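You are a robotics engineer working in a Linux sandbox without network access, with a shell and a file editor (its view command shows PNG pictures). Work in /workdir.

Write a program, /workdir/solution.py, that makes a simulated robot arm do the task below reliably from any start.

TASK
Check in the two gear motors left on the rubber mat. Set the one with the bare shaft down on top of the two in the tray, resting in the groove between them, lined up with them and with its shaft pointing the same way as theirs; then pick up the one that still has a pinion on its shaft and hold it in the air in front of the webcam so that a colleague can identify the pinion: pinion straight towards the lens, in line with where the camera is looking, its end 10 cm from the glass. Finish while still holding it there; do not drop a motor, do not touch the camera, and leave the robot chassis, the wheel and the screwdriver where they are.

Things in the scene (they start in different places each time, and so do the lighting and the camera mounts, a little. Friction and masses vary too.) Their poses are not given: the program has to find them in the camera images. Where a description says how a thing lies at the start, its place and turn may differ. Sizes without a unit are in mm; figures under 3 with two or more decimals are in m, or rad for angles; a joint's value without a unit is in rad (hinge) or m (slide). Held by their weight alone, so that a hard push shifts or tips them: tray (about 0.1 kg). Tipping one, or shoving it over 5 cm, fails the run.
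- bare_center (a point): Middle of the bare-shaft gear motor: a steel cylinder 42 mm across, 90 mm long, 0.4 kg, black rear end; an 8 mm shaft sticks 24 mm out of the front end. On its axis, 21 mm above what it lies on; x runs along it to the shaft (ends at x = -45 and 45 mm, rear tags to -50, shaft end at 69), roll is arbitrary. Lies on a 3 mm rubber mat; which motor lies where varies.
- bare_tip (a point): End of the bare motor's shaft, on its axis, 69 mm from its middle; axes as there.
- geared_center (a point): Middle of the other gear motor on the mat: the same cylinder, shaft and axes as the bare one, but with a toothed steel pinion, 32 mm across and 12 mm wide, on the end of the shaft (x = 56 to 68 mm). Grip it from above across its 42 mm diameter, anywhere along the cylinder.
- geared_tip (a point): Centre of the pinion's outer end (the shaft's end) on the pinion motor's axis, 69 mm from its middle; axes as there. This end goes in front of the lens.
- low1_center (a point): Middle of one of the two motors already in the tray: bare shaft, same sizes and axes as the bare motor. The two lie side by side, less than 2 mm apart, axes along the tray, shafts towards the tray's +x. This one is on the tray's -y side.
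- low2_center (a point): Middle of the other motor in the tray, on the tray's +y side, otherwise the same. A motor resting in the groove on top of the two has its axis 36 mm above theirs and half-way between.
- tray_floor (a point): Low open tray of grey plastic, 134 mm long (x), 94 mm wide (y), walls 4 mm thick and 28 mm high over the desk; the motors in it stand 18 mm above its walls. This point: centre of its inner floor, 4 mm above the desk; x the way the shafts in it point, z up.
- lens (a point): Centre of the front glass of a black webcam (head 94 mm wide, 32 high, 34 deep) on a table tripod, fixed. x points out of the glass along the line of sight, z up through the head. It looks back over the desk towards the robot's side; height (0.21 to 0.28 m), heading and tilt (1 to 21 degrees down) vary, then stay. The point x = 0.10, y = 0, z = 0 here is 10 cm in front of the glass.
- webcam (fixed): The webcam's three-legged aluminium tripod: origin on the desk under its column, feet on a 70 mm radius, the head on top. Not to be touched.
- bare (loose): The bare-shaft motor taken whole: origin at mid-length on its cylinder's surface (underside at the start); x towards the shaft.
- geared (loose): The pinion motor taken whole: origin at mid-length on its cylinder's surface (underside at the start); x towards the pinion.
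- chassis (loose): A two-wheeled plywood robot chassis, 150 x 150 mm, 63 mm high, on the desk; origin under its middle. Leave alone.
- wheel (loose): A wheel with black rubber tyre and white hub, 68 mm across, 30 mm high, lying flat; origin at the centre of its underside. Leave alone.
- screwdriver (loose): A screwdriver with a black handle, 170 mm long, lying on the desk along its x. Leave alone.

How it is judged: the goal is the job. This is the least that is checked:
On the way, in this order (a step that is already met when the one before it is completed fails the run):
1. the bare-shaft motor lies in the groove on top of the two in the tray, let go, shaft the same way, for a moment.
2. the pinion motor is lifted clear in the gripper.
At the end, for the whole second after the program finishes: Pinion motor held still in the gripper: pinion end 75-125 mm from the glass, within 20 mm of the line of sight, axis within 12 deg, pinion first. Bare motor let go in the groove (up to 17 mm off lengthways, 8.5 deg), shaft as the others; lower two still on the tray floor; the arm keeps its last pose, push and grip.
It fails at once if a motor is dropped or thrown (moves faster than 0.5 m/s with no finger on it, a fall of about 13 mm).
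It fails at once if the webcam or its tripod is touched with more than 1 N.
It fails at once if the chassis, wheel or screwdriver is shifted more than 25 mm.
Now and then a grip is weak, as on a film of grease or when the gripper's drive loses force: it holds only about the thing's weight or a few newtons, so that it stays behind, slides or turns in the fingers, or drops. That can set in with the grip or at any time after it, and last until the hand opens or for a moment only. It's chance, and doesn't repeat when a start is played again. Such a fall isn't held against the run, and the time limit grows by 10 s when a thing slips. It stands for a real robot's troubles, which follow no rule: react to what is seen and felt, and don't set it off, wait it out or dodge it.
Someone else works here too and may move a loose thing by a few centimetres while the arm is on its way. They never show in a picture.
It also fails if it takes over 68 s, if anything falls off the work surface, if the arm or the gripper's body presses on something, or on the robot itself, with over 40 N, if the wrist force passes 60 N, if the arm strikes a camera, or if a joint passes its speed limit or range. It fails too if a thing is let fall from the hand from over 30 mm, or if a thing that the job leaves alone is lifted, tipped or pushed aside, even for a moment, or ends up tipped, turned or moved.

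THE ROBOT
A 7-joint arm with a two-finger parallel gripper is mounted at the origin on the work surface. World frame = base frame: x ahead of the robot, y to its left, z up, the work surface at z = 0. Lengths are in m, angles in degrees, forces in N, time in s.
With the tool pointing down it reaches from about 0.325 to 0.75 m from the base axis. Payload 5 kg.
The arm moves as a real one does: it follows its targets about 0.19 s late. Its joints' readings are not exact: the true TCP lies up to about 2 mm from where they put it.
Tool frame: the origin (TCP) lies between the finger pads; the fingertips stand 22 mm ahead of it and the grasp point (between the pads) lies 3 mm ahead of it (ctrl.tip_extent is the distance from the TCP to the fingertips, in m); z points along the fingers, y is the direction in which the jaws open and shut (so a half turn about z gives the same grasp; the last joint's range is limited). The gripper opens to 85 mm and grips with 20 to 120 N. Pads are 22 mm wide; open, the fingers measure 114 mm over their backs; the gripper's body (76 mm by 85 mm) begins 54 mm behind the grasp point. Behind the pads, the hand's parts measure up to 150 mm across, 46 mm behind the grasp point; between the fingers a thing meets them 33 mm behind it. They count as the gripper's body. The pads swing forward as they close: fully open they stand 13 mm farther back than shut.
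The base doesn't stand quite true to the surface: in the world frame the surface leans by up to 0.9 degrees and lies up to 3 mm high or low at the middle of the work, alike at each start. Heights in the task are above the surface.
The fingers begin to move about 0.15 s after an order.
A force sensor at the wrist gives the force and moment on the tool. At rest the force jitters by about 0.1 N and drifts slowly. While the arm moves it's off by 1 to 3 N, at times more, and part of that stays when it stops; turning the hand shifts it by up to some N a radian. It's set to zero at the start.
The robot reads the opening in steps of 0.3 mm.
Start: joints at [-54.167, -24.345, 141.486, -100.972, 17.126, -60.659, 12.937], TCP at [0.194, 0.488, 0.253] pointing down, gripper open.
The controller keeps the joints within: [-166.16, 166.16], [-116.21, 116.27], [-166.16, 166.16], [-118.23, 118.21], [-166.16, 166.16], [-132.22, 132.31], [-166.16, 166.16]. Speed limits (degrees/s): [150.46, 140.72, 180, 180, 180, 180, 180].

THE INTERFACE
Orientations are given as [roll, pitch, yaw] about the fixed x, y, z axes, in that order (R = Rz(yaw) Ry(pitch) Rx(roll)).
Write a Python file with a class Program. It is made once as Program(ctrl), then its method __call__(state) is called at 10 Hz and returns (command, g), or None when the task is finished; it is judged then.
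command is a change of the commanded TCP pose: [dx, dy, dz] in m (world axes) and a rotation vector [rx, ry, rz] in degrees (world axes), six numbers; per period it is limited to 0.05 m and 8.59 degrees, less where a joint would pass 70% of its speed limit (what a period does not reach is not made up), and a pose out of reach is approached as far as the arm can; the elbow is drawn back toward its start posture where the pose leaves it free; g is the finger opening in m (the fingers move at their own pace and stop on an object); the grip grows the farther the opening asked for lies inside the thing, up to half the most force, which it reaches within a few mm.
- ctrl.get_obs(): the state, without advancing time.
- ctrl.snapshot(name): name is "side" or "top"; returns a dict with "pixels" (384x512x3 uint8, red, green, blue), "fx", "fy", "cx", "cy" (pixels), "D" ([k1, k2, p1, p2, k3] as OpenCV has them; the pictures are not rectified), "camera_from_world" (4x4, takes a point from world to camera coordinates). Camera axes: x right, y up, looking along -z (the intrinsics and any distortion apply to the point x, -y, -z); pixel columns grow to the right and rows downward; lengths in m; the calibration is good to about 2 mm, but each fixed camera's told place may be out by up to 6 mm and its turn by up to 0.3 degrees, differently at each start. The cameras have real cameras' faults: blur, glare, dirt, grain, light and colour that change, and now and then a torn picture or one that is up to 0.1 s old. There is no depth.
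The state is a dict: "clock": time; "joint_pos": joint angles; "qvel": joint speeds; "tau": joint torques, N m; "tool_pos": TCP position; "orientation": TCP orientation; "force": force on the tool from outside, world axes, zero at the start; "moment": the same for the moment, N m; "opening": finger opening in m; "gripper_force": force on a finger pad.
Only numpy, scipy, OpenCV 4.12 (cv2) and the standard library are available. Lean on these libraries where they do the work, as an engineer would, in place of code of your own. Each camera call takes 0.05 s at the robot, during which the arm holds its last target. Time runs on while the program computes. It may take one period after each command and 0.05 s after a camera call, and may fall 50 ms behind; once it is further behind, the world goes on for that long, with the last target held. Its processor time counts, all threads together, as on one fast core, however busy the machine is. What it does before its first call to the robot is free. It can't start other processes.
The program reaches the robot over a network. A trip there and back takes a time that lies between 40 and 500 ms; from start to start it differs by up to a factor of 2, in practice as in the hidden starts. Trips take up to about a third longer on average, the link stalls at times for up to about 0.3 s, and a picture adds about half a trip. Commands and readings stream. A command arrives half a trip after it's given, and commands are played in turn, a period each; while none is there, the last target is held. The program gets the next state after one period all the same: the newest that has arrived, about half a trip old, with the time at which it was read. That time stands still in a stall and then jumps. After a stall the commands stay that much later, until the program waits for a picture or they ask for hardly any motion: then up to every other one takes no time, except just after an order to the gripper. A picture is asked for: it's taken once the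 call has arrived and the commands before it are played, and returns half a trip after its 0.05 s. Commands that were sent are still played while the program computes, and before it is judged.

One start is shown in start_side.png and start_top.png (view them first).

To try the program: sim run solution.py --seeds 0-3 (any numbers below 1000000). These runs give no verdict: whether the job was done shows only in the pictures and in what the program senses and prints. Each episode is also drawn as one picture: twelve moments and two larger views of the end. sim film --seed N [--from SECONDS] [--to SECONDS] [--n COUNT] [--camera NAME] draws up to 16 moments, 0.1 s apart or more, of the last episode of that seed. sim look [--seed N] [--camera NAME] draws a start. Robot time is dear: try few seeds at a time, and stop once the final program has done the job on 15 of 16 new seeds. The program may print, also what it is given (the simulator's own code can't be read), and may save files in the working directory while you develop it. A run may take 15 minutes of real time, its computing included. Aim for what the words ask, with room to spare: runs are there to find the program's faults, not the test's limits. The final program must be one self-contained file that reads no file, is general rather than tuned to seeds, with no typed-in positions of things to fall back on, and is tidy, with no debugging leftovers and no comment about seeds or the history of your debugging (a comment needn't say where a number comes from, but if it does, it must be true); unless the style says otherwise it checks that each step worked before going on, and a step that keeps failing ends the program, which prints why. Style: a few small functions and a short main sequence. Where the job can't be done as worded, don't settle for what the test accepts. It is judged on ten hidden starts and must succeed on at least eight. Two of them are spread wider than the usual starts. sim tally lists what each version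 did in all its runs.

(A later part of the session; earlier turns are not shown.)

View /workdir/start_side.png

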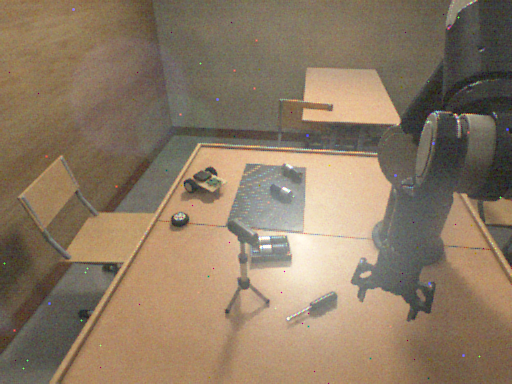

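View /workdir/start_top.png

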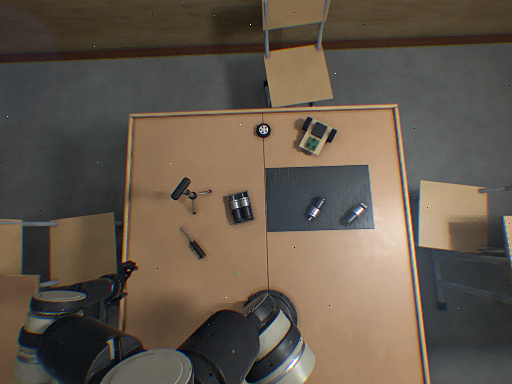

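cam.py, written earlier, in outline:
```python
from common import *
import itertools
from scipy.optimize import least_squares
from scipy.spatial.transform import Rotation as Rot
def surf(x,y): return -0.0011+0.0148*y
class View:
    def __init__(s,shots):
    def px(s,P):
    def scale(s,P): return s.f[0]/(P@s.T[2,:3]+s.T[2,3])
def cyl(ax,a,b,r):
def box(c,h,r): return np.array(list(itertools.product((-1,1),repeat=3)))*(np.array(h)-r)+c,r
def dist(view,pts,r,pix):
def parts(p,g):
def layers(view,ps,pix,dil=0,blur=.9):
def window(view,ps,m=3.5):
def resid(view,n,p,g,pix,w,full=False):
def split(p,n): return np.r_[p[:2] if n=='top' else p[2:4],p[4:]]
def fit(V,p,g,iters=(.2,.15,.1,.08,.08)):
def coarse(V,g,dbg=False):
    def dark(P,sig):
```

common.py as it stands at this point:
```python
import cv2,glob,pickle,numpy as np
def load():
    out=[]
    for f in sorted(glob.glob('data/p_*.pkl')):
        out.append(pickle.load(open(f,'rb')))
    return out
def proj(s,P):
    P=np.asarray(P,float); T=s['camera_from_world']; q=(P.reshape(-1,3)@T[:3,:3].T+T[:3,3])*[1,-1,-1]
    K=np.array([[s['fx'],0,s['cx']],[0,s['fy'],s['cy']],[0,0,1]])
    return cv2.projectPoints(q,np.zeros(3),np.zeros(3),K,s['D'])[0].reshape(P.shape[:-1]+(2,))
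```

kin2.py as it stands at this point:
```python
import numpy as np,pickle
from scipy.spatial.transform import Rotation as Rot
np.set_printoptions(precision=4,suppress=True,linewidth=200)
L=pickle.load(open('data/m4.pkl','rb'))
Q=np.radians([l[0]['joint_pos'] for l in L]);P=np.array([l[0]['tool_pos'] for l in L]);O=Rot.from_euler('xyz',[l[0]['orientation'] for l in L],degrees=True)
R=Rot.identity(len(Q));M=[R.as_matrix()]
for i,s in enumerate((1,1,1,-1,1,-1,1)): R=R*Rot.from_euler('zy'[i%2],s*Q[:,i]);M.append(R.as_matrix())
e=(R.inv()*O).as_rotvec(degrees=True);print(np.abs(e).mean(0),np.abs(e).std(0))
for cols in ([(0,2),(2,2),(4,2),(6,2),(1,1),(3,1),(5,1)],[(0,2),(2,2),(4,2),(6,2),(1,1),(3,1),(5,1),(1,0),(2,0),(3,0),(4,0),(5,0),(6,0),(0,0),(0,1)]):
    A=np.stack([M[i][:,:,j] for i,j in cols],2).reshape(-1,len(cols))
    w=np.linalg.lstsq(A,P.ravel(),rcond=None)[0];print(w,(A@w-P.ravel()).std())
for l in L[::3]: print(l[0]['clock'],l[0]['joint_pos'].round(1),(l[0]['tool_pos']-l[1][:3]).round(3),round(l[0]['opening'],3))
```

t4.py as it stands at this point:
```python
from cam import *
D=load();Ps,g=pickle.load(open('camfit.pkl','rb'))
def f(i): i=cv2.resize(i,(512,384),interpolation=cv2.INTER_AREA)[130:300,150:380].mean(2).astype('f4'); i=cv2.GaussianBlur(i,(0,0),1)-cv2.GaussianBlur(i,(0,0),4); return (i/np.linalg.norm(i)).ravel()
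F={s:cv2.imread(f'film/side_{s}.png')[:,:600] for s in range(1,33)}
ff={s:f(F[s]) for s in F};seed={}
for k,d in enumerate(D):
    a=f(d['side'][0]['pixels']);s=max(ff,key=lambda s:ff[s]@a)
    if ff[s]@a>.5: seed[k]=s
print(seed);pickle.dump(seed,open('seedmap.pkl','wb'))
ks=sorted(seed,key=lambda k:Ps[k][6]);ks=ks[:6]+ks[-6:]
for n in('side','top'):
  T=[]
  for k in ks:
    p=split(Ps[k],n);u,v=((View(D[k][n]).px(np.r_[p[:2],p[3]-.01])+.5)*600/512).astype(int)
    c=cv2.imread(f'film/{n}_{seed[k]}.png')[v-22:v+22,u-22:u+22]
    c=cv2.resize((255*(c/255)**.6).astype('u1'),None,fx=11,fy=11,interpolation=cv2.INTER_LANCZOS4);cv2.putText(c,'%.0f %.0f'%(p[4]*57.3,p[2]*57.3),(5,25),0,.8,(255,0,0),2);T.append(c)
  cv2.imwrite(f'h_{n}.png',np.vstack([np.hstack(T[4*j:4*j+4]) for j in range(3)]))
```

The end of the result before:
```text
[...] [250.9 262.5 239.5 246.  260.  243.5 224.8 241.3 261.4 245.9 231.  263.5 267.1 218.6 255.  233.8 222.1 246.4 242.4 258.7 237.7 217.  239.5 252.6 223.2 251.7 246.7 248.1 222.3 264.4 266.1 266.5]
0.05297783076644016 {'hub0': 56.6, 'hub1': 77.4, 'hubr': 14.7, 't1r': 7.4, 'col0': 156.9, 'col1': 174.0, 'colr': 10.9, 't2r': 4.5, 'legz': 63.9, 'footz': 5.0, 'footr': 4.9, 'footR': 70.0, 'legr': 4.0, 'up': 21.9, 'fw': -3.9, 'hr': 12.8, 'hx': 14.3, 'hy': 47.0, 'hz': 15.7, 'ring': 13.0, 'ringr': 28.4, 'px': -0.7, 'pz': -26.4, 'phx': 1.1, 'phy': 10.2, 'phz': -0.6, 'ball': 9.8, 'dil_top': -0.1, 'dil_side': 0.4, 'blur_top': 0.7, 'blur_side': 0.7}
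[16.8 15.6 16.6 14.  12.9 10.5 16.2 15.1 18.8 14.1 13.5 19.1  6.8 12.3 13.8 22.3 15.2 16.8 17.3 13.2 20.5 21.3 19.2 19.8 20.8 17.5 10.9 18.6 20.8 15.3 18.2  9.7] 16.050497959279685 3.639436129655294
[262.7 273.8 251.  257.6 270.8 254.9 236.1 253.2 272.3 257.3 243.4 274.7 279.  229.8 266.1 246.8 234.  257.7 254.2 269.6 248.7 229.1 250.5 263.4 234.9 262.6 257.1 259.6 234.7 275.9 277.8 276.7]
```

```bash
cd /workdir; cat > t6.py <<'E'
from cam import *
import time
D=load();Vs=[{n:View(d[n]) for n in d} for d in D]
S=.003
def rect(v,img,z):
    G=np.mgrid[.25:.85:S,-.56:.56:S].transpose(1,2,0);G=np.dstack([G,surf(G[...,0],G[...,1])+z])
    return cv2.remap(img,v.px(G).astype('f4'),None,cv2.INTER_LINEAR),G
def tmpl(boxes,bg,a,m):
    u,v=np.mgrid[-.09:.0901:S,-.09:.0901:S];x=u*np.cos(a)+v*np.sin(a);y=-u*np.sin(a)+v*np.cos(a)
    T=np.full(x.shape,bg,'f4');M=np.zeros(x.shape,'f4')
    for x0,x1,y0,y1,c in boxes:
        d=np.maximum(np.maximum(x0-x,x-x1),np.maximum(y0-y,y-y1));w=.5-.5*np.tanh(d/.003);T+=(w*(c-T)).astype('f4');M[d<m]=1
    return T,M
MOT=[(-.047,.008,-.02,.02,.15),(.008,.045,-.02,.02,.7),(.045,.069,-.008,.008,.55)]
TR=[(-.067,.067,-.047,.047,.25),(0,.035,-.04,.04,.7),(-.058,0,-.04,.04,.15)]
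def search(I,G,boxes,bg,m,n):
    R=[]
    for a in np.radians(np.arange(0,360,7.5)):
        T,M=tmpl(boxes,bg,a,m);R.append(np.nan_to_num(cv2.matchTemplate(I,T,cv2.TM_CCOEFF_NORMED,mask=M),posinf=0))
    R=np.array(R);B=R.max(0);out=[]
    for _ in range(n):
        i,j=np.unravel_index(B.argmax(),B.shape);out.append((*G[i+30,j+30,:2],np.radians(7.5*R[:,i,j].argmax()),B[i,j]));cv2.circle(B,(int(j),int(i)),15,0,-1)
    return np.array(out)
np.set_printoptions(precision=2,suppress=True,linewidth=200)
res=[];PM=[];PT=[]
def patch(v,p,z):
    u,w=np.mgrid[-.06:.06:.001,-.09:.09:.001];a=p[2];X=p[0]+w*np.cos(a)+u*np.sin(a);Y=p[1]+w*np.sin(a)-u*np.cos(a)
    q=cv2.remap(v.rgb,v.px(np.dstack([X,Y,surf(X,Y)+z])).astype('f4'),None,cv2.INTER_CUBIC);return q/np.percentile(q,99)
for V in Vs:
    v=V['top'];t=time.time();I,G=rect(v,np.log(v.gray+20),.03)
    m=search(I,G,MOT,.3,.01,5);tr=search(I,G,TR,.8,.01,2);print(m[:,3],m[:3,1],tr[:,3],tr[0,:3],round(time.time()-t,2));m=m[m[:,1]<0][:2];res.append((m,tr[0]))
    PM+=[patch(v,p,.024) for p in m];PT.append(patch(v,tr[0],.025))
pickle.dump(res,open('det.pkl','wb'))
im=np.vstack([np.hstack(PM[10*j:10*j+10]) for j in range(6)]+[cv2.resize(np.hstack([np.mean(PM,0),np.mean(PT,0)]),(1800,600))])
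cv2.imwrite('a.png',(im[...,::-1]*255).clip(0,255))
E
cat > t7.py <<'E'
import numpy as np,pickle
from scipy.spatial.transform import Rotation as Rot
np.set_printoptions(precision=1,suppress=True,linewidth=200)
L=pickle.load(open('data/m4.pkl','rb'))
AX=np.array([[0,0,1],[0,1,0],[0,0,1],[0,-1,0],[0,0,1],[0,-1,0],[0,0,1.]])
LINK=np.array([[0,0,.3626],[0,.1105,0],[0,0,.4212],[0,-.0957,0],[0,0,.3402],[0,-.0692,0],[0,0,.3509]])
LIM=np.radians([166.16,116.2,166.16,118.2,166.16,132.2,166.16])
def fk(q):
    Rs=Rot.from_rotvec(AX*q[:,None]).as_matrix();R=np.eye(3);p=np.zeros(3);P=[];A=[]
    for i in range(7):
        p=p+R@LINK[i];P.append(p);A.append(R@AX[i]);R=R@Rs[i]
    return p,R@np.diag([-1,-1,1]),np.array(P),np.array(A)
Q=np.radians([l[0]['joint_pos'] for l in L]);q0=Q[0]
print(fk(q0)[0]*1000,L[0][0]['tool_pos']*1000)
def run(k,w,cap):
    q=q0.copy();p,R,_,_=fk(q);out=[]
    for l in L[:-1]:
        c=l[2][0];d=c[:3]*min(1,.05/(np.linalg.norm(c[:3])+1e-9));p=p+d;R=Rot.from_rotvec(c[3:],degrees=True).as_matrix()@R
        for it in range(2):
            pp,RR,P,A=fk(q);J=np.vstack([np.cross(A,pp-P).T,A.T]);e=np.r_[p-pp,Rot.from_matrix(R@RR.T).as_rotvec()]
            pull=(k*(q0-q)*w).clip(-cap,cap)*(it==0)
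            q=(q+pull+np.linalg.lstsq(J,e-J@pull,rcond=None)[0]).clip(-LIM,LIM)
        out.append(q)
    return np.array(out)
for w in (np.ones(7),np.r_[np.ones(6),0],np.r_[0,np.ones(5),0]):
  for k in (.01,.02,.03,.05,.1,.2):
    for cap in (.02,.05,1):
      o=run(k,w,cap);print(w,k,cap,np.degrees(np.abs(o[:230]-Q[3:233]).mean(0)))
E
export OMP_NUM_THREADS=1 OPENBLAS_NUM_THREADS=1; python3 t6.py; python3 t7.py
```

View /workdir/a.png

```text
[0.81 0.77 0.77 0.75 0.74] [-0.08 -0.29 -0.35] [0.8  0.58] [0.61 0.21 0.39] 1.38
[0.82 0.78 0.75 0.75 0.75] [-0.27 -0.03 -0.27] [0.7  0.61] [0.5  0.2  5.89] 1.25
[0.79 0.74 0.74 0.74 0.74] [-0.35 -0.01 -0.4 ] [0.7  0.55] [0.61 0.13 6.02] 1.25
[0.77 0.76 0.75 0.75 0.75] [-0.03 -0.01 -0.01] [0.74 0.62] [0.67 0.1  5.89] 1.26
[0.79 0.78 0.76 0.76 0.75] [-0.41 -0.37 -0.32] [0.65 0.61] [0.56 0.06 0.13] 1.29
[0.78 0.77 0.76 0.76 0.76] [-0.25 -0.47 -0.03] [0.74 0.57] [0.53 0.11 6.15] 1.28
[0.78 0.77 0.76 0.75 0.75] [-0.36 -0.29 -0.03] [0.8  0.63] [0.6  0.16 6.15] 1.29
[0.77 0.77 0.75 0.75 0.74] [-0.17 -0.27 -0.03] [0.75 0.63] [0.49 0.14 0.26] 1.24
[0.8  0.79 0.78 0.76 0.76] [-0.28 -0.4  -0.19] [0.72 0.58] [0.62 0.15 6.02] 1.26
[0.82 0.8  0.79 0.76 0.76] [ 0.47 -0.41 -0.09] [0.74 0.58] [0.59 0.14 0.26] 1.26
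[0.85 0.8  0.78 0.77 0.74] [-0.18 -0.31  0.05] [0.71 0.63] [0.39 0.21 5.89] 1.26
[0.8  0.76 0.75 0.75 0.75] [-0.1  -0.22 -0.27] [0.75 0.63] [0.66 0.18 6.02] 1.27
[0.76 0.76 0.74 0.74 0.74] [-0.01 -0.01 -0.02] [0.65 0.54] [0.61 0.11 6.02] 1.26
[0.83 0.77 0.75 0.74 0.74] [-0.31 -0.29 -0.19] [0.65 0.56] [0.57 0.12 6.15] 1.31
[0.76 0.75 0.74 0.74 0.74] [ 0.46 -0.02 -0.2 ] [0.61 0.57] [0.65 0.11 0.26] 1.31
[0.76 0.75 0.74 0.74 0.74] [-0.03 -0.31 -0.13] [0.74 0.58] [0.58 0.23 5.89] 1.28
[0.77 0.76 0.75 0.75 0.74] [-0.13 -0.18 -0.34] [0.7  0.58] [0.57 0.14 6.15] 1.29
[0.76 0.76 0.75 0.75 0.74] [ 0.25 -0.02 -0.12] [0.82 0.67] [0.46 0.24 6.02] 1.26
[0.78 0.78 0.78 0.78 0.77] [-0.04 -0.24 -0.33] [0.74 0.61] [0.48 0.07 0.  ] 1.28
[0.77 0.76 0.76 0.75 0.75] [-0.17 -0.35  0.4 ] [0.67 0.55] [0.58 0.27 5.89] 1.28
[0.77 0.76 0.74 0.74 0.74] [-0.34 -0.23 -0.16] [0.73 0.56] [0.51 0.08 6.15] 1.33
[0.81 0.8  0.79 0.79 0.79] [-0.37 -0.27  0.46] [0.65 0.61] [0.61 0.05 0.13] 1.27
[0.74 0.74 0.73 0.73 0.73] [-0.03 -0.22 -0.01] [0.7  0.55] [0.62 0.2  6.02] 1.28
[0.8  0.78 0.77 0.77 0.76] [-0.31 -0.02 -0.27] [0.64 0.57] [0.59 0.1  6.02] 1.25
[0.83 0.81 0.79 0.74 0.74] [-0.41 -0.1  -0.33] [0.66 0.55] [0.62 0.16 0.  ] 1.25
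[0.77 0.76 0.75 0.75 0.75] [-0.03 -0.07 -0.01] [0.78 0.64] [0.58 0.12 0.13] 1.28
[0.78 0.75 0.75 0.74 0.74] [ 0.24 -0.   -0.15] [0.78 0.6 ] [0.57 0.13 5.89] 1.29
[0.78 0.75 0.73 0.73 0.73] [-0.33 -0.3  -0.46] [0.78 0.58] [0.55 0.13 6.15] 1.31
[0.78 0.76 0.75 0.74 0.74] [-0.13 -0.01 -0.03] [0.72 0.57] [0.55 0.07 6.15] 1.34
[0.77 0.77 0.75 0.75 0.75] [-0.01 -0.15 -0.03] [0.67 0.56] [0.5  0.11 0.  ] 1.33
[0.8  0.77 0.75 0.75 0.74] [-0.33 -0.37 -0.09] [0.63 0.55] [0.51 0.12 6.15] 1.33
[0.75 0.75 0.75 0.75 0.74] [-0.27 -0.03 -0.01] [0.79 0.63] [0.64 0.1  0.  ] 1.34
[0.78 0.77 0.76 0.76 0.75] [-0.4   0.   -0.25] [0.62 0.55] [0.51 0.1  6.02] 1.36
[193.7 487.7 253. ] [193.6 487.7 253. ]
[1. 1. 1. 1. 1. 1. 1.] 0.01 0.02 [2.3 4.  6.9 1.1 6.3 2.7 9. ]
[1. 1. 1. 1. 1. 1. 1.] 0.01 0.05 [2.4 4.  6.9 1.1 6.4 2.7 9. ]
[1. 1. 1. 1. 1. 1. 1.] 0.01 1 [2.4 4.  6.9 1.1 6.4 2.7 9. ]
[1. 1. 1. 1. 1. 1. 1.] 0.02 0.02 [1.9 2.7 4.6 0.9 4.4 1.8 9.7]
[1. 1. 1. 1. 1. 1. 1.] 0.02 0.05 [2.3 3.6 6.  1.  5.6 2.4 9.7]
[1. 1. 1. 1. 1. 1. 1.] 0.02 1 [2.3 3.6 6.  1.  5.6 2.4 9.7]
[1. 1. 1. 1. 1. 1. 1.] 0.03 0.02 [ 1.7  2.6  4.   0.9  4.2  1.8 10.9]
[1. 1. 1. 1. 1. 1. 1.] 0.03 0.05 [ 2.   3.2  5.2  1.   4.9  2.2 10.3]
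[1. 1. 1. 1. 1. 1. 1.] 0.03 1 [ 2.3  3.8  6.1  1.   5.7  2.5 10.4]
[1. 1. 1. 1. 1. 1. 1.] 0.05 0.02 [ 1.6  2.6  3.9  0.9  4.4  2.  12. ]
[1. 1. 1. 1. 1. 1. 1.] 0.05 0.05 [ 1.8  3.7  5.1  1.   5.3  2.7 12.2]
[1. 1. 1. 1. 1. 1. 1.] 0.05 1 [ 2.4  4.3  6.6  1.1  6.2  2.9 11.2]
[1. 1. 1. 1. 1. 1. 1.] 0.1 0.02 [ 1.7  2.9  4.3  1.   5.   2.2 13. ]
[1. 1. 1. 1. 1. 1. 1.] 0.1 0.05 [ 1.7  5.   6.4  1.2  7.   3.8 14.9]
[1. 1. 1. 1. 1. 1. 1.] 0.1 1 [ 2.7  4.9  7.6  1.2  7.1  3.4 12.3]
[1. 1. 1. 1. 1. 1. 1.] 0.2 0.02 [ 1.8  3.2  4.8  1.   5.5  2.4 13.5]
[1. 1. 1. 1. 1. 1. 1.] 0.2 0.05 [ 1.8  5.6  7.3  1.2  7.8  4.2 16.5]
[1. 1. 1. 1. 1. 1. 1.] 0.2 1 [ 2.9  5.4  8.3  1.2  7.8  3.8 13. ]
[1. 1. 1. 1. 1. 1. 0.] 0.01 0.02 [1.9 3.5 5.6 1.  5.3 2.4 8.6]
[1. 1. 1. 1. 1. 1. 0.] 0.01 0.05 [1.9 3.5 5.6 1.  5.3 2.4 8.6]
[1. 1. 1. 1. 1. 1. 0.] 0.01 1 [1.9 3.5 5.6 1.  5.3 2.4 8.6]
[1. 1. 1. 1. 1. 1. 0.] 0.02 0.02 [ 1.5  2.4  3.6  0.8  3.5  1.6 10.1]
[1. 1. 1. 1. 1. 1. 0.] 0.02 0.05 [ 1.4  2.4  3.6  0.8  3.6  1.6 10.4]
[1. 1. 1. 1. 1. 1. 0.] 0.02 1 [ 1.4  2.4  3.6  0.8  3.6  1.6 10.4]
[1. 1. 1. 1. 1. 1. 0.] 0.03 0.02 [ 1.3  2.6  3.4  0.8  3.6  1.8 11.3]
[1. 1. 1. 1. 1. 1. 0.] 0.03 0.05 [ 1.3  2.9  3.8  0.8  3.8  2.1 12.2]
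[1. 1. 1. 1. 1. 1. 0.] 0.03 1 [ 1.3  2.9  3.8  0.8  3.8  2.1 12.4]
[1. 1. 1. 1. 1. 1. 0.] 0.05 0.02 [ 1.4  3.1  4.   0.9  4.3  2.2 12.4]
[1. 1. 1. 1. 1. 1. 0.] 0.05 0.05 [ 1.4  4.4  5.3  1.   5.3  3.2 14.1]
[1. 1. 1. 1. 1. 1. 0.] 0.05 1 [ 1.7  4.4  5.4  0.9  5.4  3.2 15.1]
[1. 1. 1. 1. 1. 1. 0.] 0.1 0.02 [ 1.7  3.5  4.7  1.   5.   2.5 13.4]
[1. 1. 1. 1. 1. 1. 0.] 0.1 0.05 [ 1.9  5.7  7.1  1.2  7.5  4.2 16.9]
[1. 1. 1. 1. 1. 1. 0.] 0.1 1 [ 2.2  6.2  7.9  1.2  7.8  4.4 18.4]
[1. 1. 1. 1. 1. 1. 0.] 0.2 0.02 [ 1.8  3.6  5.   1.   5.5  2.6 13.9]
[1. 1. 1. 1. 1. 1. 0.] 0.2 0.05 [ 2.2  6.2  8.   1.3  8.4  4.5 18.2]
[1. 1. 1. 1. 1. 1. 0.] 0.2 1 [ 3.   7.8 10.2  1.5 10.5  5.2 21.2]
[0. 1. 1. 1. 1. 1. 0.] 0.01 0.02 [2.  3.3 5.4 1.  5.1 2.2 8.5]
[0. 1. 1. 1. 1. 1. 0.] 0.01 0.05 [2.  3.3 5.4 1.  5.1 2.2 8.5]
[0. 1. 1. 1. 1. 1. 0.] 0.01 1 [2.  3.3 5.4 1.  5.1 2.2 8.5]
[0. 1. 1. 1. 1. 1. 0.] 0.02 0.02 [ 1.6  2.3  3.6  0.9  3.7  1.6 10.5]
[0. 1. 1. 1. 1. 1. 0.] 0.02 0.05 [ 1.6  2.3  3.6  0.9  3.7  1.6 10.5]
[0. 1. 1. 1. 1. 1. 0.] 0.02 1 [ 1.6  2.3  3.6  0.9  3.7  1.6 10.5]
[0. 1. 1. 1. 1. 1. 0.] 0.03 0.02 [ 1.5  2.6  3.6  0.9  4.   1.9 11.9]
[0. 1. 1. 1. 1. 1. 0.] 0.03 0.05 [ 1.5  2.8  3.9  0.9  4.3  2.1 12.2]
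[0. 1. 1. 1. 1. 1. 0.] 0.03 1 [ 1.5  2.8  3.9  0.9  4.3  2.1 12.2]
[0. 1. 1. 1. 1. 1. 0.] 0.05 0.02 [ 1.7  3.2  4.6  1.   5.1  2.3 13. ]
[0. 1. 1. 1. 1. 1. 0.] 0.05 0.05 [ 1.9  4.5  6.1  1.1  6.5  3.3 14.4]
[0. 1. 1. 1. 1. 1. 0.] 0.05 1 [ 1.9  4.5  6.1  1.1  6.5  3.3 14.4]
[0. 1. 1. 1. 1. 1. 0.] 0.1 0.02 [ 1.9  3.7  5.4  1.   5.8  2.6 13.8]
[0. 1. 1. 1. 1. 1. 0.] 0.1 0.05 [ 2.1  6.   8.   1.4  8.5  4.4 17.2]
[0. 1. 1. 1. 1. 1. 0.] 0.1 1 [ 2.1  6.2  8.3  1.4  8.8  4.6 17.5]
[0. 1. 1. 1. 1. 1. 0.] 0.2 0.02 [ 2.   3.8  5.7  1.   6.1  2.7 14.2]
[0. 1. 1. 1. 1. 1. 0.] 0.2 0.05 [ 2.5  6.5  8.8  1.4  9.3  4.7 18.7]
[0. 1. 1. 1. 1. 1. 0.] 0.2 1 [ 2.9  7.7 10.4  1.6 11.   5.5 20.7]
[ WARN:0@45.189] global loadsave.cpp:1063 imwrite_ Unsupported depth image for selected encoder is fallbacked to CV_8U.
```

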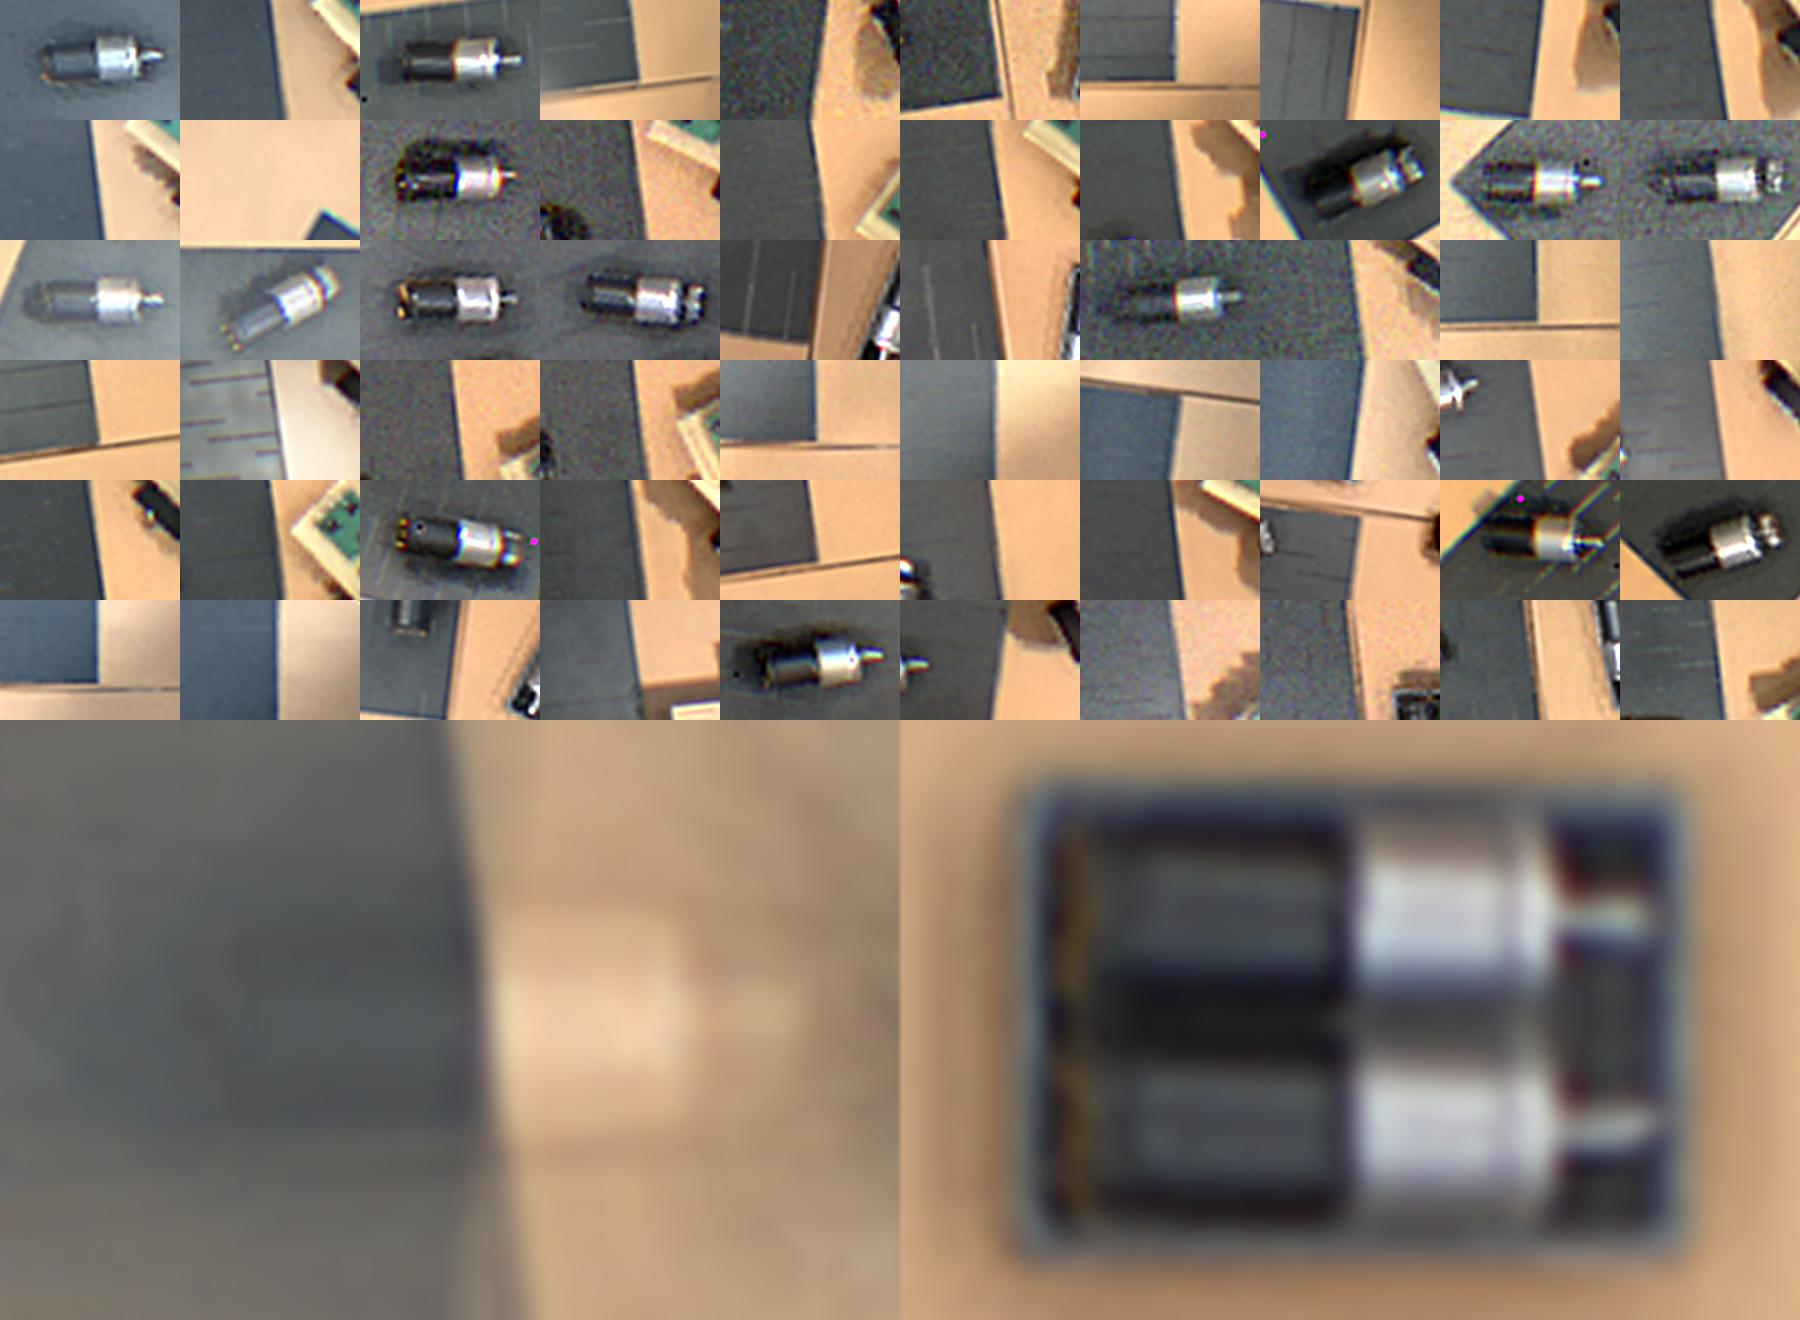

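```bash
cd /workdir; cat > part_vision.py <<'E'
"""Stack the bare gear motor in the tray, then show the pinion motor to the webcam.

Things are found by fitting simple 3-D models to the two cameras' pictures.  Grips are
chosen by playing them through a model of the arm, whose joint limits are close by.
Lengths are in m and angles in rad, unless a name or comment says otherwise.
"""
from collections import namedtuple
from itertools import product

import cv2
import numpy as np
from scipy.optimize import least_squares
from scipy.spatial.transform import Rotation as Rot

cv2.setNumThreads(1)

# ---------------------------------------------------------------- the cell

X, Y, Z = np.eye(3)
DESK_HEIGHT, DESK_SLOPE = -0.001, 0.0148   # under the base and along y; measured by touch
DESK = Rot.from_rotvec(DESK_SLOPE * X)
MAT = 0.003
RADIUS, TIP = 0.021, 0.069                 # of a motor; TIP is from its middle
GROOVE = 0.004 + RADIUS + 0.036            # axis of the stacked motor above the desk
SHOW_DISTANCE = 0.10


class Failed(Exception):
    """The job cannot go on."""


class Pose(namedtuple("Pose", "p R")):
    """A position and a rotation."""

    def at(self, local):
        return self.p + self.R.apply(local)


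def turn(axis, angle):
    return Rot.from_rotvec(axis * angle)


def on_desk(x, y, heading, height):
    return Pose(np.array([x, y, DESK_HEIGHT + DESK_SLOPE * y + height]), DESK * turn(Z, heading))


def heading_of(pose):
    x, y, _ = pose.R.apply(X)
    return np.arctan2(y, x)


def level(angles):
    """Horizontal unit vectors."""
    return np.stack([np.cos(angles), np.sin(angles), np.zeros_like(angles)], -1)


# ---------------------------------------------------------------- models of the things

# A part is the convex hull of its points, grown by a radius.  Its shade is only a first
# guess.  Parts of a lower rank are always drawn first.
Part = namedtuple("Part", "points radius shade rank", defaults=[1])
BLACK, GREY, STEEL = 0.2, 0.45, 0.75
CIRCLE = level(np.linspace(0, 2 * np.pi, 20, endpoint=False))[:, :2]


def rod(axis, start, end, radius, shade):
    rims = [np.insert(radius * CIRCLE, axis, e, axis=1) for e in (start, end)]
    return Part(np.vstack(rims), 0, shade)


def box(centre, half, shade, radius=0.0, rank=1):
    corners = np.array(list(product((-1, 1), repeat=3))) * (np.array(half) - radius)
    return Part(corners + centre, radius, shade, rank)


def placed(parts, pose):
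    matrix = pose.R.as_matrix().T
    return [part._replace(points=part.points @ matrix + pose.p) for part in parts]


BARE = [rod(0, -0.045, 0.010, RADIUS, BLACK), rod(0, 0.010, 0.045, RADIUS, STEEL),
        rod(0, 0.045, TIP, 0.005, STEEL)]
GEARED = BARE[:2] + [rod(0, 0.045, 0.056, 0.005, GREY), rod(0, 0.056, 0.068, 0.016, STEEL)]

# The tray, about the middle of its two motors on the desk; only their upper halves show.
TRAY = [box([0.0095, 0, 0.014], [0.067, 0.047, 0.014], GREY, rank=-1),
        box([0.0095, 0, 0.028], [0.063, 0.043, 0.0002], BLACK, rank=0)]
TRAY += [part._replace(points=part.points[part.points[:, 2] > -1e-6] + [0, y, 0.025])
         for y in (-0.0215, 0.0215) for part in BARE]

# The webcam's small dimensions are fitted to pictures of it; HEAD is about the tilt pivot.
FEET = 0.07 * level(np.radians([60, -60, 180])) + 0.005 * Z
HUB, COLLAR = 0.067, 0.167
TRIPOD = [rod(2, 0.058, 0.077, 0.0152, BLACK), rod(2, 0.077, 0.159, 0.0075, STEEL),
          rod(2, 0.159, 0.175, 0.011, BLACK)]
TRIPOD += [Part(np.array([foot, foot * 0.17 + 0.064 * Z]), 0.004, STEEL, -1) for foot in FEET]
TRIPOD += [box(foot, [0.0055] * 3, BLACK, 0.0053, 0) for foot in FEET]
HEAD_CENTRE = np.array([-0.0025, 0, 0.026])
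GLASS = HEAD_CENTRE + 0.020 * X
HEAD = placed([box([0, 0, 0], [0.0147, 0.0474, 0.0155], BLACK, 0.0125),
               rod(0, 0.0145, 0.0185, 0.012, GREY),
               box([-0.002, 0, -0.025], [0.003, 0.0095, 0.0035], BLACK, 0.001)],
              Pose(HEAD_CENTRE, Rot.identity()))


def pivot_pose(x, y, heading, height, tilt):
    foot = on_desk(x, y, heading, 0)
    return Pose(foot.at(height * Z), foot.R * turn(Y, tilt))


def webcam_parts(x, y, heading, height, tilt):
    stand = TRIPOD + [rod(2, 0.175, height, 0.0047, STEEL)]
    return (placed(stand, on_desk(x, y, heading, 0))
            + placed(HEAD, pivot_pose(x, y, heading, height, tilt)))


# ---------------------------------------------------------------- fitting models to pictures

class View:
    """The median of a few pictures from one camera; offset corrects its told place."""

    def __init__(self, shots, offset=0.0):
        shot = shots[0]
        self.extrinsic = shot["camera_from_world"][:3] * [[1], [-1], [-1]]
        self.focal = np.array([shot["fx"], shot["fy"]])
        self.centre = np.array([shot["cx"], shot["cy"]])
        self.radial = np.r_[np.asarray(shot["D"])[[4, 1, 0]], 1]
        self.offset = offset
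        self.rgb = np.median([s["pixels"] for s in shots], axis=0).astype(np.float32)
        self.grey = cv2.cvtColor(self.rgb, cv2.COLOR_RGB2GRAY)

    def in_camera(self, points):
        return (points + self.offset) @ self.extrinsic[:, :3].T + self.extrinsic[:, 3]

    def project(self, points):
        q = self.in_camera(points)
        q = q[..., :2] / q[..., 2:]
        return q * np.polyval(self.radial, (q * q).sum(-1, keepdims=True)) * self.focal + self.centre

    def sample(self, image, points):
        u, v = np.moveaxis(self.project(points).round().astype(int), -1, 0)
        return image[v.clip(0, image.shape[0] - 1), u.clip(0, image.shape[1] - 1)]

    def distance(self, part, pixels):
        """How far each pixel lies outside the part's outline."""
        hull = cv2.convexHull(self.project(part.points).astype(np.float32))[:, 0]
        edges = hull - np.roll(hull, 1, axis=0)
        normals = edges[:, ::-1] * [1, -1] / (np.hypot(*edges.T)[:, None] + 1e-9)
        normals = np.vstack([normals, CIRCLE]).astype(np.float32)
        outside = (normals @ pixels.T - (normals @ hull.T).max(1, keepdims=True)).max(0)
        return outside - part.radius * self.focal[0] / self.in_camera(part.points[0])[2]


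def blur(image, sigma):
    return cv2.GaussianBlur(image, (0, 0), sigma)


class Patch:
    """The pixels round a model in one view, and how well the model explains them."""

    def __init__(self, view, parts, margin=3.5):
        corners = view.project(np.vstack([part.points for part in parts]))
        low = np.maximum(corners.min(0) - 10, 0).astype(int)
        high = np.minimum(corners.max(0) + 10, view.grey.shape[::-1]).astype(int)
        pixels = np.mgrid[low[0]:high[0], low[1]:high[1]].reshape(2, -1).T.astype(np.float32)
        self.pixels = pixels[np.min([view.distance(p, pixels) for p in parts], axis=0) < margin]
        self.view = view
        eye = [np.linalg.norm(view.in_camera(part.points.mean(0))) for part in parts]
        self.front_to_back = np.lexsort((eye, [-part.rank for part in parts]))
        u, v = self.pixels.astype(int).T
        values = np.sqrt(blur(view.grey, 0.6)[v, u] + 10)
        self.values = (values - values.mean()) / (4 * values.std())
        self.ramps = ((self.pixels - self.pixels.mean(0)) / 40).T
        self.weights = np.ones(len(u))

    def residual(self, parts):
        """Picture minus model, the shades of the parts and of the background being free."""
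        free, layers, guess = np.ones(len(self.pixels)), [], 0
        for i in self.front_to_back:
            outside = self.view.distance(parts[i], self.pixels)
            cover = free * (0.5 - 0.5 * np.tanh(outside))
            free = free - cover
            layers += [cover, cover * np.tanh(-outside / 4)]
            guess = guess + cover * parts[i].shade
        basis = np.array([guess, 1 - free, free, *self.ramps, *(self.ramps * free), *layers])
        ridge = np.r_[[1e-3] * 3, [0.5] * (len(basis) - 3)]
        weighted = basis * self.weights
        shades = np.linalg.solve(weighted @ basis.T + np.diag(ridge), weighted @ self.values)
        return self.values - shades @ basis

    def discount_outliers(self, parts, scale):
        for _ in range(2):
            self.weights = 1 / (1 + (self.residual(parts) / scale) ** 2)

    def misfit(self, parts):
        """About 0 for a perfect model and 1 for a useless one."""
        self.discount_outliers(parts, 0.15)
        return np.mean(np.log1p((self.residual(parts) / 0.15) ** 2))


def fit(views, build, start, steps, rounds=3):
    """Adjust the numbers x so that build(x, i) looks like views[i]; also gives the misfit."""
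    x, steps = np.array(start, float), np.array(steps)
    for scale in np.geomspace(0.25, 0.1, rounds):
        patches = [Patch(view, build(x, i)) for i, view in enumerate(views)]
        for i, patch in enumerate(patches):
            patch.discount_outliers(build(x, i), scale)

        def residuals(u):
            return np.concatenate([patch.residual(build(x + (u - 1) * steps, i)) * patch.weights ** 0.5
                                   for i, patch in enumerate(patches)])

        x += (least_squares(residuals, np.ones(len(x)), diff_step=0.05, max_nfev=4, xtol=0.02).x - 1) * steps
    return x, np.mean([patch.misfit(build(x, i)) for i, patch in enumerate(patches)])


# ---------------------------------------------------------------- finding things

def desk_grid(step):
    """Points on the desk ahead of the robot, within a little more than its reach."""
    x, y = np.mgrid[0.2:0.9:step, -0.6:0.62:step].reshape(2, -1)
    points = np.c_[x, y, DESK_HEIGHT + DESK_SLOPE * y]
    return points[(np.hypot(x, y) > 0.36) & (np.hypot(x, y) < 0.95)]


def search_webcam(views):
    """Rough x, y, heading and height: dark hub, collar, feet and head in both views."""
    def spots(view, sigma):
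        image = np.log(view.grey + 60)
        depth = cv2.dilate(blur(image, 2.5 * sigma) - blur(image, sigma), np.ones((3, 3)))
        return np.log(depth.clip(0, 0.2) + 0.03)

    def darkness(points, sigma):
        return sum(view.sample(spots(view, sigma), points) for view in views)

    grid = desk_grid(0.005)
    column = darkness(grid + np.array([[HUB * Z], [COLLAR * Z]]), 2).sum(0)
    best = np.argsort(-column)[:300]
    grid, column = grid[best, None, None], column[best, None, None]
    heights, headings = np.arange(0.20, 0.30, 0.008), np.radians(np.arange(-260, -60, 6))
    feet = np.array([grid + 0.07 * level(headings + a) for a in np.radians([60, -60])])
    head = np.array([grid + heights[:, None, None] * Z + side * level(headings + np.pi / 2)
                     for side in (-0.03, 0, 0.03)])
    score = column + 0.5 * darkness(feet, 1.2).sum(0) + 0.6 * darkness(head, 3.2).sum(0)
    i, j, k = np.unravel_index(score.argmax(), score.shape)
    return *grid[i, 0, 0, :2], headings[k], heights[j] - HEAD_CENTRE[2]


def find_webcam(views):
    """The lens's pose, and the correction to each camera that makes the two agree on it.

    The tilt shows mostly in how far the head stands ahead of the column.
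    """
    x, y, heading, height = search_webcam(views)
    found, misfit = fit(views, lambda v, i: webcam_parts(*v[2 * i:2 * i + 2], *v[4:]),
                        [x, y, x, y, heading, height, np.radians(11)],
                        [0.004] * 4 + [0.1, 0.004, 0.15], rounds=4)
    places = found[:4].reshape(2, 2)
    place = np.average(places, axis=0, weights=[0.6, 0.4])
    pivot = pivot_pose(*place, *found[4:6], np.clip(found[6], *np.radians([1, 21])))
    return Pose(pivot.at(GLASS), pivot.R), np.c_[places - place, [0, 0]], misfit, found
E
cat > t8.py <<'E'
from part_vision import *
from common import load
import pickle,time
from multiprocessing import Pool
np.set_printoptions(precision=1,suppress=True,linewidth=200)
D=load()
def job(k):
    t=time.process_time();r=find_webcam([View(D[k][n]) for n in('top','side')]);return np.r_[r[3]*[1e3,1e3,1e3,1e3,57.3,1e3,57.3],r[2]*100,time.process_time()-t]
R=np.array(Pool(4).map(job,range(len(D))));print(R)
ks=sorted(pickle.load(open('seedmap.pkl','rb')))
for m in('real','film'):
    P=np.array(pickle.load(open(f'camfit_{m}.pkl','rb'))[0])*[1e3,1e3,1e3,1e3,57.3,1e3,57.3];print(m,(R[ks,:7]-P).mean(0),(R[ks,:7]-P).std(0),100*np.corrcoef(R[ks,6],P[:,6])[0,1])
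print(R.mean(0),R.std(0));pickle.dump(R,open('R8.pkl','wb'))
E
export OMP_NUM_THREADS=1 OPENBLAS_NUM_THREADS=1; python3 t8.py
```

```text
[[ 648.   354.9  651.2  348.5 -105.4  229.9   10.7   21.2    0.6]
 [ 609.7  432.3  599.8  434.9 -116.5  213.1   19.1   15.4    0.6]
 [ 644.4  344.8  643.6  351.9 -125.3  241.6   11.1   20.9    0.5]
 [ 710.   341.6  711.   349.7 -119.3  219.4   13.    23.3    0.6]
 [ 624.2  424.8  624.5  430.  -107.6  224.9    9.9   21.1    0.6]
 [ 645.   372.1  645.1  375.1 -114.7  239.     7.7   12.5    0.5]
 [ 645.4  296.4  648.3  299.7 -112.2  222.6    6.    17.7    0.8]
 [ 585.7  421.   581.   417.3 -134.5  204.3    9.8   19.1    0.6]
 [ 644.8  326.1  647.5  331.3 -133.4  220.2   10.4   22.     0.6]
 [ 689.3  414.8  680.1  426.2 -108.1  240.5   13.3   17.2    0.7]
 [ 640.3  327.6  652.3  327.3 -124.8  225.7    9.    16.7    0.5]
 [ 698.2  353.6  694.1  363.7 -119.3  209.9    9.1   18.5    0.6]
 [ 711.3  377.1  712.   381.  -132.6  235.8    5.1   20.5    0.5]
 [ 643.6  447.8  635.5  445.7 -112.7  246.2    2.9   18.5    0.6]
 [ 706.9  356.6  711.7  353.4 -114.4  190.6   -1.3   22.3    0.6]
 [ 627.8  380.2  624.3  382.6 -111.2  229.     4.7   23.3    0.6]
 [ 602.4  323.4  609.2  323.8 -130.4  213.6   15.8   23.5    0.6]
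 [ 680.2  389.8  677.5  397.3 -107.   201.1   10.8   12.4    0.6]
 [ 523.8  510.9  529.   513.2 -114.5  226.5   10.1   28.6    0.5]
 [ 617.4  411.8  620.1  407.6 -110.8  218.1   10.5   31.4    0.6]
 [ 620.6  325.5  628.4  319.7 -107.   237.9    8.9   18.6    0.6]
 [ 653.7  295.7  652.   300.  -113.9  216.5   16.6   26.3    0.6]
 [ 670.7  375.1  664.9  382.6 -105.8  189.5    9.9   27.1    0.5]
 [ 684.   314.6  670.9  314.4 -126.6  219.    13.6   23.9    0.5]
 [ 668.2  361.8  675.3  352.3 -133.8  232.    13.9   20.5    0.5]
 [ 626.6  358.8  633.3  362.6 -105.8  202.1   15.3   22.6    0.6]
 [ 599.2  325.3  600.5  324.1 -132.5  230.9   10.6   22.7    0.5]
 [ 592.4  341.7  582.7  349.4 -111.3  225.3    5.9   21.7    0.6]
 [ 593.3  428.   598.6  433.8 -119.7  226.9   12.4   17.3    0.6]
 [ 616.7  304.5  629.8  306.6 -120.4  200.3   15.9   23.8    0.6]
 [ 616.7  385.5  615.3  392.8 -112.   243.6   11.2   18.8    0.6]
 [ 688.   336.7  675.2  333.7 -115.3  244.6   12.6   18.1    0.7]
 [ 590.   324.4  592.8  319.3 -110.4  245.4    4.5   21.1    0.6]]
real [ -0.2  -0.1  -0.2   0.2   0.1 -21.8  -0.8] [0.2 0.2 0.2 0.2 0.2 2.2 2.5] 78.58755756702254
film [ 26.1   7.   -0.4   3.9  -0.  -33.2  -6.1] [2.6 3.2 0.4 0.3 0.2 2.3 2.5] 78.51632631278986
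[ 639.9  366.2  639.9  368.2 -117.3  223.2   10.3   20.9    0.6] [42.  48.4 40.8 49.2  9.2 15.5  4.2  4.1  0.1]
```

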